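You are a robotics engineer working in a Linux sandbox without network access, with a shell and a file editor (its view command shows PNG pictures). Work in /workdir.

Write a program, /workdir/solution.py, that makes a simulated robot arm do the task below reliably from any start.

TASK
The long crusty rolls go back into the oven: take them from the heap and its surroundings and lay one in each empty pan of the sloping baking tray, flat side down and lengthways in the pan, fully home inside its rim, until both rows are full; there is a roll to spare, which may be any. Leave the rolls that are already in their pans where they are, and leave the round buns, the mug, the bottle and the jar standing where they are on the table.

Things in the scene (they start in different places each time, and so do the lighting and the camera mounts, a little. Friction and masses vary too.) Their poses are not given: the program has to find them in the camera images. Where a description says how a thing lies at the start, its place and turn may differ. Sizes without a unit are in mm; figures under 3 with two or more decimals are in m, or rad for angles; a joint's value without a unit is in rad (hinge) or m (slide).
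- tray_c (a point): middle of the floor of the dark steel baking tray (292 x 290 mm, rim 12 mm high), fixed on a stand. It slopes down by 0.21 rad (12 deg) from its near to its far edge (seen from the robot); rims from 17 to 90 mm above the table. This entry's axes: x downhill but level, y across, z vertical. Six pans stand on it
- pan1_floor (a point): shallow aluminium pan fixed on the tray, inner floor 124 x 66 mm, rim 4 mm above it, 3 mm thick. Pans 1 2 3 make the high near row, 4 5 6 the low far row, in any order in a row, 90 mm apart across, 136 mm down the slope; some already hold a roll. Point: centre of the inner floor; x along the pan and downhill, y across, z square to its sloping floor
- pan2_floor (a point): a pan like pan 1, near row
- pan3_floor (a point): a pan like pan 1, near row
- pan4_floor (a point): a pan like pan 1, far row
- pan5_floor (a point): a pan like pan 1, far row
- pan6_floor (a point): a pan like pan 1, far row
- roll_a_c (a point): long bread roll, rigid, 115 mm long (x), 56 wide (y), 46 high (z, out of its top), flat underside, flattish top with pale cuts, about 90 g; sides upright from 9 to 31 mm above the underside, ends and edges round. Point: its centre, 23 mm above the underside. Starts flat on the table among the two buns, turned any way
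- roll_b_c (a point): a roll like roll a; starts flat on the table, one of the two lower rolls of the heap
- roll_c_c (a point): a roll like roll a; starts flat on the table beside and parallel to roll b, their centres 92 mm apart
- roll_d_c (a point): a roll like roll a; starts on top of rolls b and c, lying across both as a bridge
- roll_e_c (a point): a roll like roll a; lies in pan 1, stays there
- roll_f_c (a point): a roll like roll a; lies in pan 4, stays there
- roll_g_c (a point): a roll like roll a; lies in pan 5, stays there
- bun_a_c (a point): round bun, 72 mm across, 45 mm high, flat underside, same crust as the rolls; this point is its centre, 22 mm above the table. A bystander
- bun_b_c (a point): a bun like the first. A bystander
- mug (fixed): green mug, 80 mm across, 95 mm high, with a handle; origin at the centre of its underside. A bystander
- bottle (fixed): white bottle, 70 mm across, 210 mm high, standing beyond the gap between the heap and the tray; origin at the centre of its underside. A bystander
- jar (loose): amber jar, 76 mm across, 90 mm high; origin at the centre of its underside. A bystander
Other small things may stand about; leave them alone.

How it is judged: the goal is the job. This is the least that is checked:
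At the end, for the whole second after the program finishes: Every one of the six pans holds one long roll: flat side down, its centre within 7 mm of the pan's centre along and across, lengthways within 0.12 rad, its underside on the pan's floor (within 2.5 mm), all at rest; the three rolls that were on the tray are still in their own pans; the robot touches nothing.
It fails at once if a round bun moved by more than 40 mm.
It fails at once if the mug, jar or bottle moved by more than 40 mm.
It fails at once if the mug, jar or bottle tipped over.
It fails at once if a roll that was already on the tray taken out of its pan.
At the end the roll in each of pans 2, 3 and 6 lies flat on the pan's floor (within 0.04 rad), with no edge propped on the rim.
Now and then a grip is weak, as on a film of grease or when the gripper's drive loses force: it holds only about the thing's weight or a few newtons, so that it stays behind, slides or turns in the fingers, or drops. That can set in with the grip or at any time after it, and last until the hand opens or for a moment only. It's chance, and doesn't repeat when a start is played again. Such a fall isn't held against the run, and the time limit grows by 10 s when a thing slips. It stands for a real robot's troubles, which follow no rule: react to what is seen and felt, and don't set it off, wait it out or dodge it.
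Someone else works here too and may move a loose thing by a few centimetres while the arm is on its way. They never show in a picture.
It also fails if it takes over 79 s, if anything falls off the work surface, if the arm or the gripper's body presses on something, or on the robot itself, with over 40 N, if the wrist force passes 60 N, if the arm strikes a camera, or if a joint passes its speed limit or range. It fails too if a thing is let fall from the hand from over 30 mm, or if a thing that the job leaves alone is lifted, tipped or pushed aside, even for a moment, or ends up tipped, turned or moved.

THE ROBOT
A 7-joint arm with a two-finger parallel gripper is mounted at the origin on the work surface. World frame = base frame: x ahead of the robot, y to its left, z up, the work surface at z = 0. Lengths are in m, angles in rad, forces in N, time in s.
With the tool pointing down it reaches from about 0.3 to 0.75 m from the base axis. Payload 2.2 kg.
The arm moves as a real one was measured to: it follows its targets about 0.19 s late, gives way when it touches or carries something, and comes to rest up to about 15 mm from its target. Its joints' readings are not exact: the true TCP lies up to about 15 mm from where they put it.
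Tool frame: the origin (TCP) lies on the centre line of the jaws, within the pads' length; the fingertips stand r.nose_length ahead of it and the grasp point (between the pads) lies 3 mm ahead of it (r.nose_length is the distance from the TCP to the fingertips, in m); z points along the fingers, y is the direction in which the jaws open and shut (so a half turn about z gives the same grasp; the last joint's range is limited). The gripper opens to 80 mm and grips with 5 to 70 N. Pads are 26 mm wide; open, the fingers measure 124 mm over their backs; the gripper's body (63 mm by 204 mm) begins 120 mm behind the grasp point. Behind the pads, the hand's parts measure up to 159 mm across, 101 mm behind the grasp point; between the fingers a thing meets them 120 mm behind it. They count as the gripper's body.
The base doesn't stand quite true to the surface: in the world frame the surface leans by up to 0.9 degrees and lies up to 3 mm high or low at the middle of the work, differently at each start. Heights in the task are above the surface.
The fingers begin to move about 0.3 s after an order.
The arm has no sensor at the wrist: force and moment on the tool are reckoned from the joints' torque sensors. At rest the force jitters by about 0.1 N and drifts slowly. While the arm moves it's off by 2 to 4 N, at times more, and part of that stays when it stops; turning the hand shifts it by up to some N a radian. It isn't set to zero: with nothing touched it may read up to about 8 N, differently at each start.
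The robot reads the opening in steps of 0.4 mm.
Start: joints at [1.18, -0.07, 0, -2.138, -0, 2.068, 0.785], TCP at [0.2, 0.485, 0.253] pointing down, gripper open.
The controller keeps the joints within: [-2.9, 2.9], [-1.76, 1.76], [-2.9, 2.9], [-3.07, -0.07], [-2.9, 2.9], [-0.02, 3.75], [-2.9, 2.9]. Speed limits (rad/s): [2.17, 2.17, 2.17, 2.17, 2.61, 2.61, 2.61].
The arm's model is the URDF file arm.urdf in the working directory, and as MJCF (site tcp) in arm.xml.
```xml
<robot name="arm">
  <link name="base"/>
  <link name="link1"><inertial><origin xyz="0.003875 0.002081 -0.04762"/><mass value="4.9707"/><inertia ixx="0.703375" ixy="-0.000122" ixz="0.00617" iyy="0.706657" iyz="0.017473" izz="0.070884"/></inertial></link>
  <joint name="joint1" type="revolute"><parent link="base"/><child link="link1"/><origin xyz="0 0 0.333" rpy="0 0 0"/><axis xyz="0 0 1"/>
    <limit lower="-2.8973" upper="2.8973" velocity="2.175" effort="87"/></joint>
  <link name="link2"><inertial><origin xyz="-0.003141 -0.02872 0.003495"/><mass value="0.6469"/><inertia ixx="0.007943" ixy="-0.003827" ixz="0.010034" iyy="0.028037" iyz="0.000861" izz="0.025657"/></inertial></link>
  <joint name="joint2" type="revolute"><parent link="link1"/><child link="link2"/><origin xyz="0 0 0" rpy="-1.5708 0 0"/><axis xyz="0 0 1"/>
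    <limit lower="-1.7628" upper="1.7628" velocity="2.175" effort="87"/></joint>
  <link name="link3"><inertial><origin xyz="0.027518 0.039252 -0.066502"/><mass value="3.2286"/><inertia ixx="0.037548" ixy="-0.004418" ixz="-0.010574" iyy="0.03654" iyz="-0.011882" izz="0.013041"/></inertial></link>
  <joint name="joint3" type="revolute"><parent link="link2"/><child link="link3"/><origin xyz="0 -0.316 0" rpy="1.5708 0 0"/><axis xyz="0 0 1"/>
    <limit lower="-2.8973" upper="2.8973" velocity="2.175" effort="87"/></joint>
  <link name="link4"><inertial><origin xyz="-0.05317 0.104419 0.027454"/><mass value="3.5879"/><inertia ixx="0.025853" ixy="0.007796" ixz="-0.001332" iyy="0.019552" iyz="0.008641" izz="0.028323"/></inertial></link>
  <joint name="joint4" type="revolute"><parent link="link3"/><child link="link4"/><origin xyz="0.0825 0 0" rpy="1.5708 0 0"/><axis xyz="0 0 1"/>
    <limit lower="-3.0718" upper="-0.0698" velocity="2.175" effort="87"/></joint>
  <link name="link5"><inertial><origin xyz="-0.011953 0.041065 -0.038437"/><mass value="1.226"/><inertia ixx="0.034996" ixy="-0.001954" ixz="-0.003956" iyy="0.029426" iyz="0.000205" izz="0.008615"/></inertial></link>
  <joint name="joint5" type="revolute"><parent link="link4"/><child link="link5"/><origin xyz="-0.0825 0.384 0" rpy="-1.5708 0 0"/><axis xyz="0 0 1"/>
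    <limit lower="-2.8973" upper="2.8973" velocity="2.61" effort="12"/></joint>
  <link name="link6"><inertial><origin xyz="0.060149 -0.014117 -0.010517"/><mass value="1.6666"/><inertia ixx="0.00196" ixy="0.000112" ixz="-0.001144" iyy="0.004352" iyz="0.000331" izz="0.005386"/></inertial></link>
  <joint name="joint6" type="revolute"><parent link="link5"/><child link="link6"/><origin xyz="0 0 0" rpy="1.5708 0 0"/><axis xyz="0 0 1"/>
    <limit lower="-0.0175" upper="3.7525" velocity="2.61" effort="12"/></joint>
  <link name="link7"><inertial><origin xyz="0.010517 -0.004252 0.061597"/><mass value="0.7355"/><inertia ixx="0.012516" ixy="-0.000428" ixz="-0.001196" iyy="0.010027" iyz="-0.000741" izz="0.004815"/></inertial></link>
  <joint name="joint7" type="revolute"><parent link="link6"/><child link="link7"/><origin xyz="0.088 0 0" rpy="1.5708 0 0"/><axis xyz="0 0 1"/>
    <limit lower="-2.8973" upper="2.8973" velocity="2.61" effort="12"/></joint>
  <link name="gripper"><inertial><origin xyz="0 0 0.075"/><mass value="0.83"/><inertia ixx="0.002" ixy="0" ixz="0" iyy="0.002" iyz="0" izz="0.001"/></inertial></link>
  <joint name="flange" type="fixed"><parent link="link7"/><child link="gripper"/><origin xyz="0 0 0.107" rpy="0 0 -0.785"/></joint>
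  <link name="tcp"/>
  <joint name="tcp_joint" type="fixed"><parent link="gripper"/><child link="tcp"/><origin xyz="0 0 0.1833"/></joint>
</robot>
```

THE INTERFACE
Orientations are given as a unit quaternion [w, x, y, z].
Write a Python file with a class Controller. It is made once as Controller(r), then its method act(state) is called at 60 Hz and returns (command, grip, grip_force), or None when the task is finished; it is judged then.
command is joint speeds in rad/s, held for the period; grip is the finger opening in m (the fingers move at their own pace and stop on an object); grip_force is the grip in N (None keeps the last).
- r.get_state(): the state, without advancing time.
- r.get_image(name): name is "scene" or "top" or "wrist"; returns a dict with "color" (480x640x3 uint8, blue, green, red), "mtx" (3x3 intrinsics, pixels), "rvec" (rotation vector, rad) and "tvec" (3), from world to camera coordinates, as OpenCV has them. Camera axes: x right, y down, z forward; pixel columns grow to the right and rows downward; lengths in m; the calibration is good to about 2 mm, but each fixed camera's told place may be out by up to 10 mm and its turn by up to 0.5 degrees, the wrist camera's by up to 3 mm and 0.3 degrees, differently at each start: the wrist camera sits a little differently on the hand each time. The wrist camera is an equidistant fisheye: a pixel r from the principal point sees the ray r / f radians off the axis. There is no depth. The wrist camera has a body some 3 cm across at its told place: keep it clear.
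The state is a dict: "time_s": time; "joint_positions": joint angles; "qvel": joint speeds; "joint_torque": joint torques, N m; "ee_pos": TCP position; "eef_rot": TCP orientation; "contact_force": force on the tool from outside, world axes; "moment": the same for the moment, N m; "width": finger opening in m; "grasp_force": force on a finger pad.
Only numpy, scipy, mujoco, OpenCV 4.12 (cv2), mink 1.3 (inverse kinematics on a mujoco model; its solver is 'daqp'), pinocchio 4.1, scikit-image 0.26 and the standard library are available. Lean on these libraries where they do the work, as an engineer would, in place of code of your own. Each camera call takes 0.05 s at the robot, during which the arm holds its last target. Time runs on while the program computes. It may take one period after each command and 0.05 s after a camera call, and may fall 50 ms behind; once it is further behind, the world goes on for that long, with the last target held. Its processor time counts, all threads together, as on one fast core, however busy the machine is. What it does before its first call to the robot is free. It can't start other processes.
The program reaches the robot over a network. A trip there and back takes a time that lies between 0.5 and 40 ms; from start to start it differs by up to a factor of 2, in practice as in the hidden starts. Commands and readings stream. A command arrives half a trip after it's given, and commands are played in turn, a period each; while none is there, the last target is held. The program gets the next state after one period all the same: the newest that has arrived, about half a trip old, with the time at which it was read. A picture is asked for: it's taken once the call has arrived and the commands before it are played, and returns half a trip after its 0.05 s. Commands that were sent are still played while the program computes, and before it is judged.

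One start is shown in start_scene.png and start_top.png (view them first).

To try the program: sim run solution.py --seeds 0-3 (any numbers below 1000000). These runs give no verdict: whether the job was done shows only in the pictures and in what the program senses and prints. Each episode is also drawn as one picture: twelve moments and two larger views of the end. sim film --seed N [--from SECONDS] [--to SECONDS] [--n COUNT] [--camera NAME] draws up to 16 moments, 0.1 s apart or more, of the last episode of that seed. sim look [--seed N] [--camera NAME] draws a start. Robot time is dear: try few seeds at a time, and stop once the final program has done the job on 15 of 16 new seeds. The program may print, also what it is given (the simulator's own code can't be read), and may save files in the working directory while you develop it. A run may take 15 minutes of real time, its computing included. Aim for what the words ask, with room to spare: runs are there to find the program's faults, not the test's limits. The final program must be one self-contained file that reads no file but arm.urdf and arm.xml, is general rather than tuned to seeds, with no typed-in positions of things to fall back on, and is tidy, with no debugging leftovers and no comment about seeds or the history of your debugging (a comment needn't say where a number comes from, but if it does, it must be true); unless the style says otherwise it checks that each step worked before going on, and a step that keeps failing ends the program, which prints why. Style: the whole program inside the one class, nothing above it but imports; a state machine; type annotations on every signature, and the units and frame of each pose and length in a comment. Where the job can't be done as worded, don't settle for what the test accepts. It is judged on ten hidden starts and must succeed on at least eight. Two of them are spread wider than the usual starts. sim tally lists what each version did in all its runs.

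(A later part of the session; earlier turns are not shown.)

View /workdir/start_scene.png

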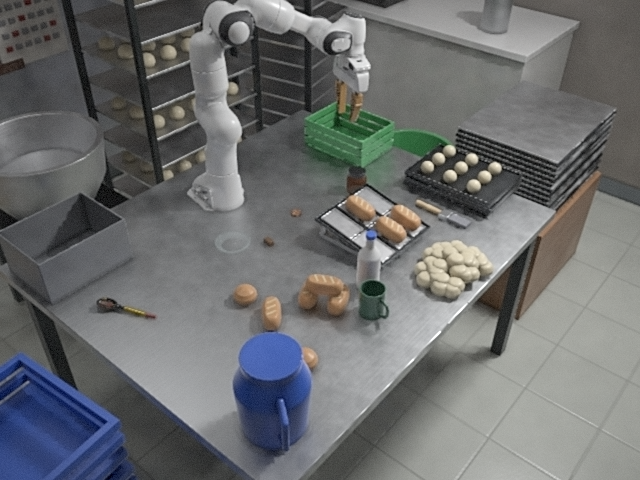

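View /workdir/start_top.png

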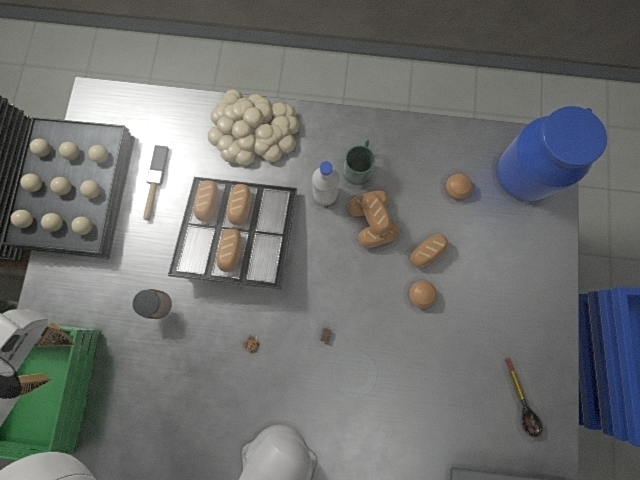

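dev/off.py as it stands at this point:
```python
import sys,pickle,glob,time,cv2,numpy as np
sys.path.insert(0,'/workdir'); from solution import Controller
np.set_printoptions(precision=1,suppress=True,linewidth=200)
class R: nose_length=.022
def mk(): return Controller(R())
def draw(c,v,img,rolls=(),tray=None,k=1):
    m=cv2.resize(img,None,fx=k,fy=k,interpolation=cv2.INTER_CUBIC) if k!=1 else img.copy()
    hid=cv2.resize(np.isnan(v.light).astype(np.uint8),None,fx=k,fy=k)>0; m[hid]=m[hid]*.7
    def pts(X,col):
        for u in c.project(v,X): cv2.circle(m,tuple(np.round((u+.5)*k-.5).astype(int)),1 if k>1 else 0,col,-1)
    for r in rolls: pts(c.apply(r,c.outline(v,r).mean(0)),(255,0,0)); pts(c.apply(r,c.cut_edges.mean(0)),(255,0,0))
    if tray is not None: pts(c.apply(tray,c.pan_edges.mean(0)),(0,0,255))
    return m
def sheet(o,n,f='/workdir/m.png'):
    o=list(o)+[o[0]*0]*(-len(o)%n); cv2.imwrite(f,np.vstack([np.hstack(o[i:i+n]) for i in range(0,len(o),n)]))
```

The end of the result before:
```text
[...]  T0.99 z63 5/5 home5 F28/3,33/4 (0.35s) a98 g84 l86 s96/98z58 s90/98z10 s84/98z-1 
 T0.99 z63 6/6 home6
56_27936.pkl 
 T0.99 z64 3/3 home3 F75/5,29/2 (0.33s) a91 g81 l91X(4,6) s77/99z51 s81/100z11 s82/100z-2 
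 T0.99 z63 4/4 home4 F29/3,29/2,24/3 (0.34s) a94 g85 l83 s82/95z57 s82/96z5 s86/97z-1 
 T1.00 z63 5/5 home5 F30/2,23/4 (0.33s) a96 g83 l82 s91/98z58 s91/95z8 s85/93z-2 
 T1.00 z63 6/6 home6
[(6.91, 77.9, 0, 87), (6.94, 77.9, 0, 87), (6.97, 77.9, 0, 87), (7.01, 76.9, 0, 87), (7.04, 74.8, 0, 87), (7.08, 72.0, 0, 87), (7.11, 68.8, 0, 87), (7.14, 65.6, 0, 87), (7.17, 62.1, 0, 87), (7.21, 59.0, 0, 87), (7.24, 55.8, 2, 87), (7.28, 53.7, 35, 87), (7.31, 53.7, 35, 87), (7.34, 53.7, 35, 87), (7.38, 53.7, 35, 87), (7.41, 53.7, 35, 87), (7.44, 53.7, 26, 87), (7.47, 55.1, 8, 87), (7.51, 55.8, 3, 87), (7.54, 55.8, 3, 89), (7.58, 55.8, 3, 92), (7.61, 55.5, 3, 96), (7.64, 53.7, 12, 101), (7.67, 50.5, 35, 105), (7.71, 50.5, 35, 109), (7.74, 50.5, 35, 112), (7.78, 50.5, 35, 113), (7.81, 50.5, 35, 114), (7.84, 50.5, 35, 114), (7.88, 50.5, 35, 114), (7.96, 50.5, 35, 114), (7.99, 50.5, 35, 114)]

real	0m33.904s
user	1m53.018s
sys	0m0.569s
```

```bash
cd /workdir; cat > dev/t3.py <<'E'
from off import *
c=mk();o=[];A=[]
for f in sorted(glob.glob('data/run_*')):
    D=pickle.load(open(f,'rb'));tr=None
    for e in D['views']:
        if e['cam']!='wrist':continue
        c.mount=e['mount']
        if e['fn']=='check_tray':
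            v=c.make_view(e['img'],True,e['st']['width']);c.tray=tr=c.fit_tray(v,c.match_tray(v,e['tray'],.04,.04) if tr is None else tr)
            if e is [x for x in D['views'] if x['fn']=='check_tray'][-1]:
                s=''
                for p in range(6):
                    seat=c.seat_pose(p);r,sh=c.fit_roll(v,seat,.03);pl=c.apply(np.linalg.inv(seat),c.on_plane(v,c.project(v,r[:3,3]),seat));a,b=c.offset(seat,r);s+=f" {np.r_[pl[:2],a[2]]*1e3}{abs(b).max()*100:.0f}"
                print(s)
                if '19646' in f:o.append(draw(c,v,e['img']['color'],[],tr,3)[:900,500:1500])
        if e['fn']=='lift':
            v=c.make_view(e['img'],True,e['st']['width']);r=c.find_again(v,c.hand(v)@e['held'])
            if len(o)==0 and len(A)==1:keep=draw(c,v,e['img']['color'],[r],None,3)[400:1300,600:1600]
            m=c.find_edges(v,v.light,r,c.cut_edges,3)
            if len(m)==60:A.append(((m[:,5:7]-c.project(v,c.apply(r,m[:,:3])))*m[:,3:5]).sum(1))
print(np.nanmedian(A,0).reshape(3,20));sheet(o+[keep],2)
E
python dev/t3.py
```

View /workdir/m.png

```text
 [ 0.5 -0.8 -2.7]1 [ 0.4 -0.5  0.3]1 [ 0.7 -1.1 -1.7]0 [ 1.1  0.7 -2.7]1 [-2.1  0.3 -1.1]1 [ 0.3 -1.  -2.2]0
 [ 0.9 -0.2 -1.9]1 [0.4 0.  2.2]1 [0.9 0.5 0.7]2 [-0.3  0.3 -4.1]1 [ 1.4  0.2 -2.5]1 [-0.3 -0.  -2.1]1
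 [ 1.  -0.6 -2.1]1 [-1.5  0.6  1.8]1 [-0.3 -0.7  1.6]2 [-1.1  0.9 -4.5]1 [ 0.2  0.6 -1.3]1 [ 0.9  0.4 -1.9]2
 [ 0.5  0.7 -1.6]1 [-0.1  0.5  1.2]2 [ 0.3  0.8 -0. ]2 [-0.5  1.6 -5. ]1 [ 0.7  0.6 -3.7]1 [ 0.4  0.3 -1.4]2
 [ 0.6 -0.8 -1.6]1 [ 1.  -0.7  2.1]1 [ 0.4 -0.5  1.5]1 [ 1.8 -0.4 -3.1]1 [-0.1 -0.5 -0.1]1 [ 0.3 -0.6  0.2]2
 [ 0.5 -0.8 -1.7]1 [-1.4 -0.1  1.1]1 [-0.3 -1.   1.4]2 [ 1.7 -0.5 -4.8]1 [ 1.  -0.7 -2.3]1 [-0.6 -0.3 -1.2]1
 [-0.6 -0.  -0.5]1 [ 0.4 -0.4  2.6]1 [-0.  -0.6  1.7]2 [-0.4  0.7 -3.6]1 [-0.7 -0.1 -1.8]1 [-1.3  0.7 -2.2]1
 [ 0.6 -1.  -1.8]1 [ 0.5 -0.2  2.2]1 [ 0.2 -0.8  2.4]2 [ 0.3  5.3 -5. ]1 [-1.2  0.6 -2.6]1 [-0.3 -1.3 -2.1]1
 [ 0.6  0.6 -3.2]0 [-0.7  0.6 -0.8]2 [ 0.3 -0.9 -0.4]1 [-1.5  1.2 -5.4]1 [ 0.9 -0.4 -2.6]1 [-0.1 -0.1 -0.6]1
 [ 0.5 -0.8 -1.1]1 [-1.5 -0.3  1.7]2 [ 0.2 -0.1  1.1]2 [ 0.5 -0.2 -3.6]1 [-1.6 -0.2 -2.3]1 [ 0.3 -1.  -3. ]1
 [ 2.2  0.2 -2.4]1 [ 0.8 -0.5  1.2]1 [ 0.4 -0.9  0.6]2 [-0.5 -0.5 -3.4]1 [ 0.9 -0.6 -2.3]1 [-1.9  0.6 -2.5]1
 [ 0.3 -0.5 -1.8]0 [ 0.4  0.5 -0.9]2 [ 0.7 -0.3 -0.3]1 [ 0.7 -0.1 -5.4]1 [ 2.   0.7 -3.2]1 [ 1.  -0.5 -2.2]1
[[-0.1 -0.2 -0.1 -0.1 -0.1 -0.  -0.1 -0.2 -0.2 -0.2  0.5  0.5  0.4  0.4  0.3  0.3  0.3  0.3  0.2  0. ]
 [-0.  -0.1 -0.  -0.  -0.  -0.1 -0.  -0.  -0.2 -0.4  0.1 -0.  -0.1  0.  -0.1 -0.1 -0.2 -0.1 -0.3 -0.4]
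 [ 0.3  0.2  0.2  0.2  0.2  0.1 -0.   0.   0.  -0.   0.  -0.  -0.   0.  -0.  -0.1 -0.1 -0.2 -0.2 -0.3]]
```

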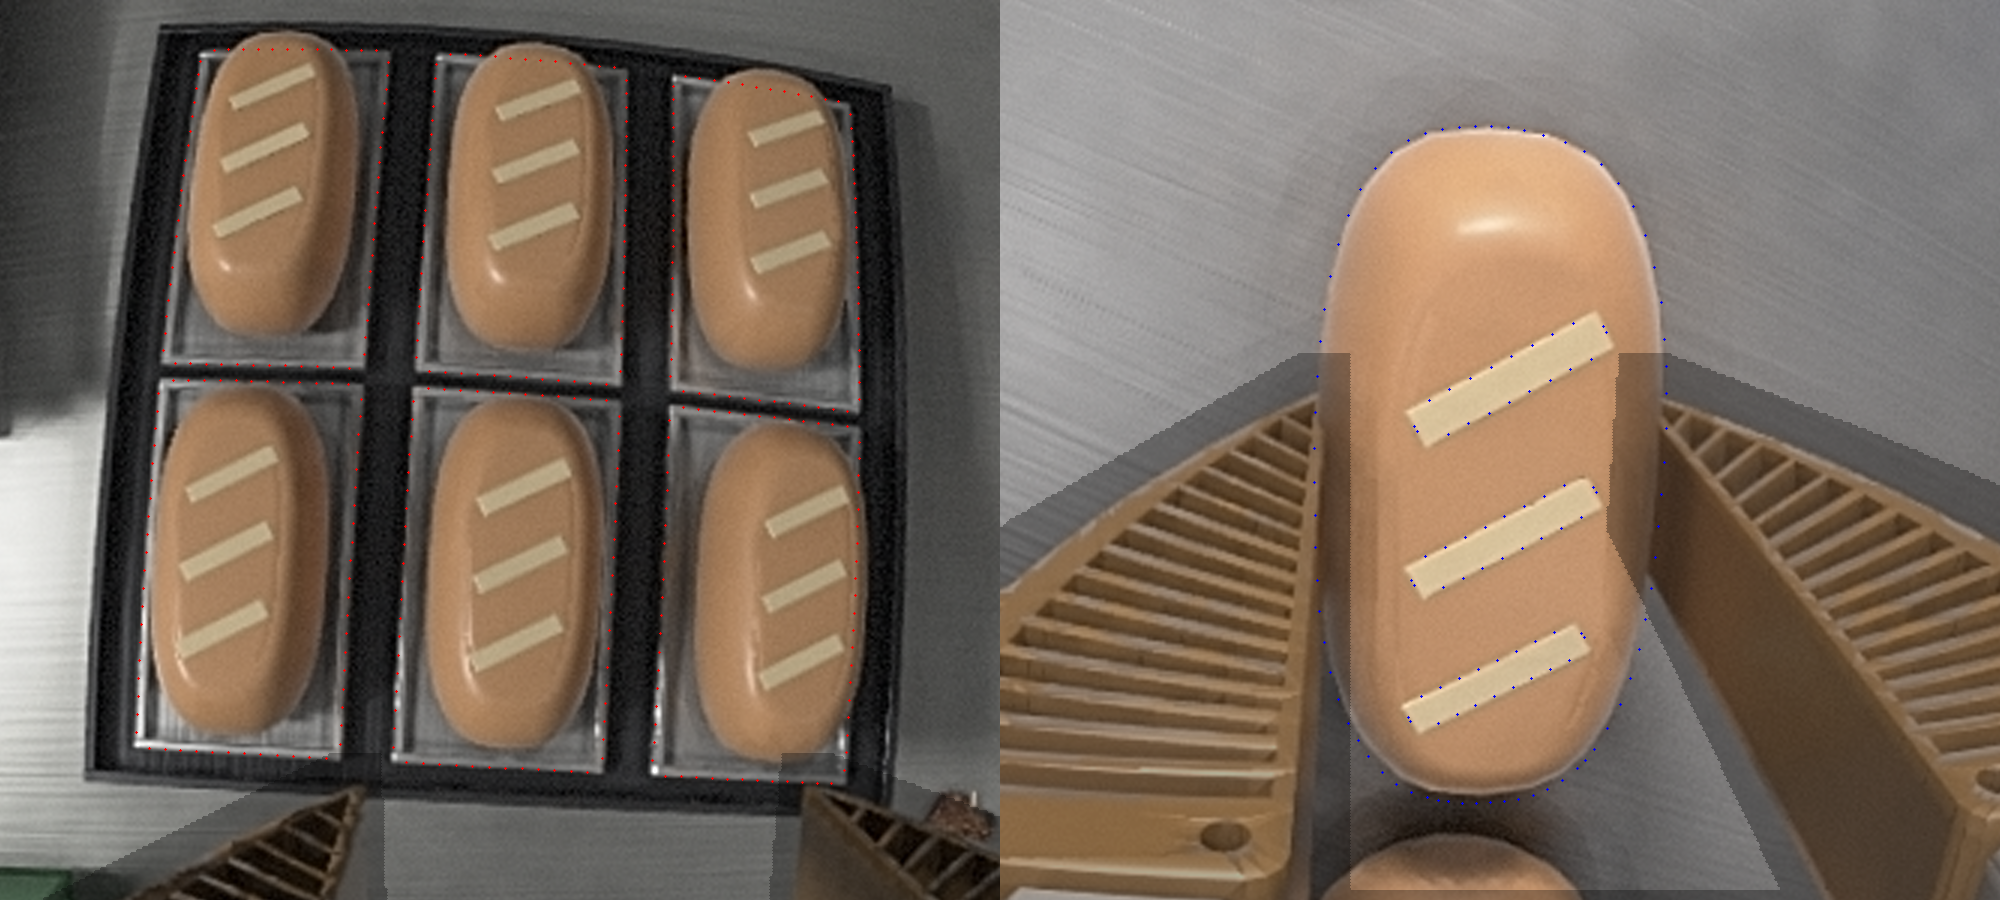

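```bash
cd /workdir; cat > dev/t4.py <<'E'
from off import *
c=mk();o=[]
D=pickle.load(open(glob.glob('data/run_*19646*')[0],'rb'))
for e in D['views']:
    t=e['st']['time_s']
    if e['cam']=='wrist' and 38<t<45 and e['fn']!='check_tray':
        c.mount=e['mount'];v=c.make_view(e['img'],True,e['st']['width']);tr=c.fit_tray(v,e['tray']);c.tray=tr
        r=c.find_again(v,c.hand(v)@e['held'] if e['fn']=='seat' else e['roll']);print(t,c.share,tr[:3,3]*1e3,tr[:3,2]*100,c.heading(tr),[x*k for x,k in zip(c.offset(c.seat_pose(3),r),(1e3,100))])
        o.append(draw(c,v,e['img']['color'],[r],tr,2)[250:900,:1000])
sheet(o,2)
E
python dev/t4.py
```

View /workdir/m.png

```text
38.275 0.8921568627450981 [459.9 309.2  63.2] [18.7 -1.7 98.2] -0.05442142648265085 [array([ 2.1,  6.8, 58. ]), array([ 0.1,  1.8, -1.1])]
39.1167 0.8839285714285714 [458.9 309.7  62.9] [18.2 -2.3 98.3] -0.052793535408231757 [array([1.3, 7.5, 9.9]), array([-1.7,  1.8, -0.1])]
39.7 0.8857142857142857 [458.7 309.8  62.8] [18.2 -2.1 98.3] -0.05219403934040083 [array([ 0.1,  7.5, -0.5]), array([-1.3,  0. ,  0.2])]
44.1667 0.9153846153846154 [459.8 309.3  63. ] [18.4 -2.2 98.3] -0.054708638384178894 [array([ 0.5,  7.4, -0.7]), array([ 1.1, -1.5,  0.2])]
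```

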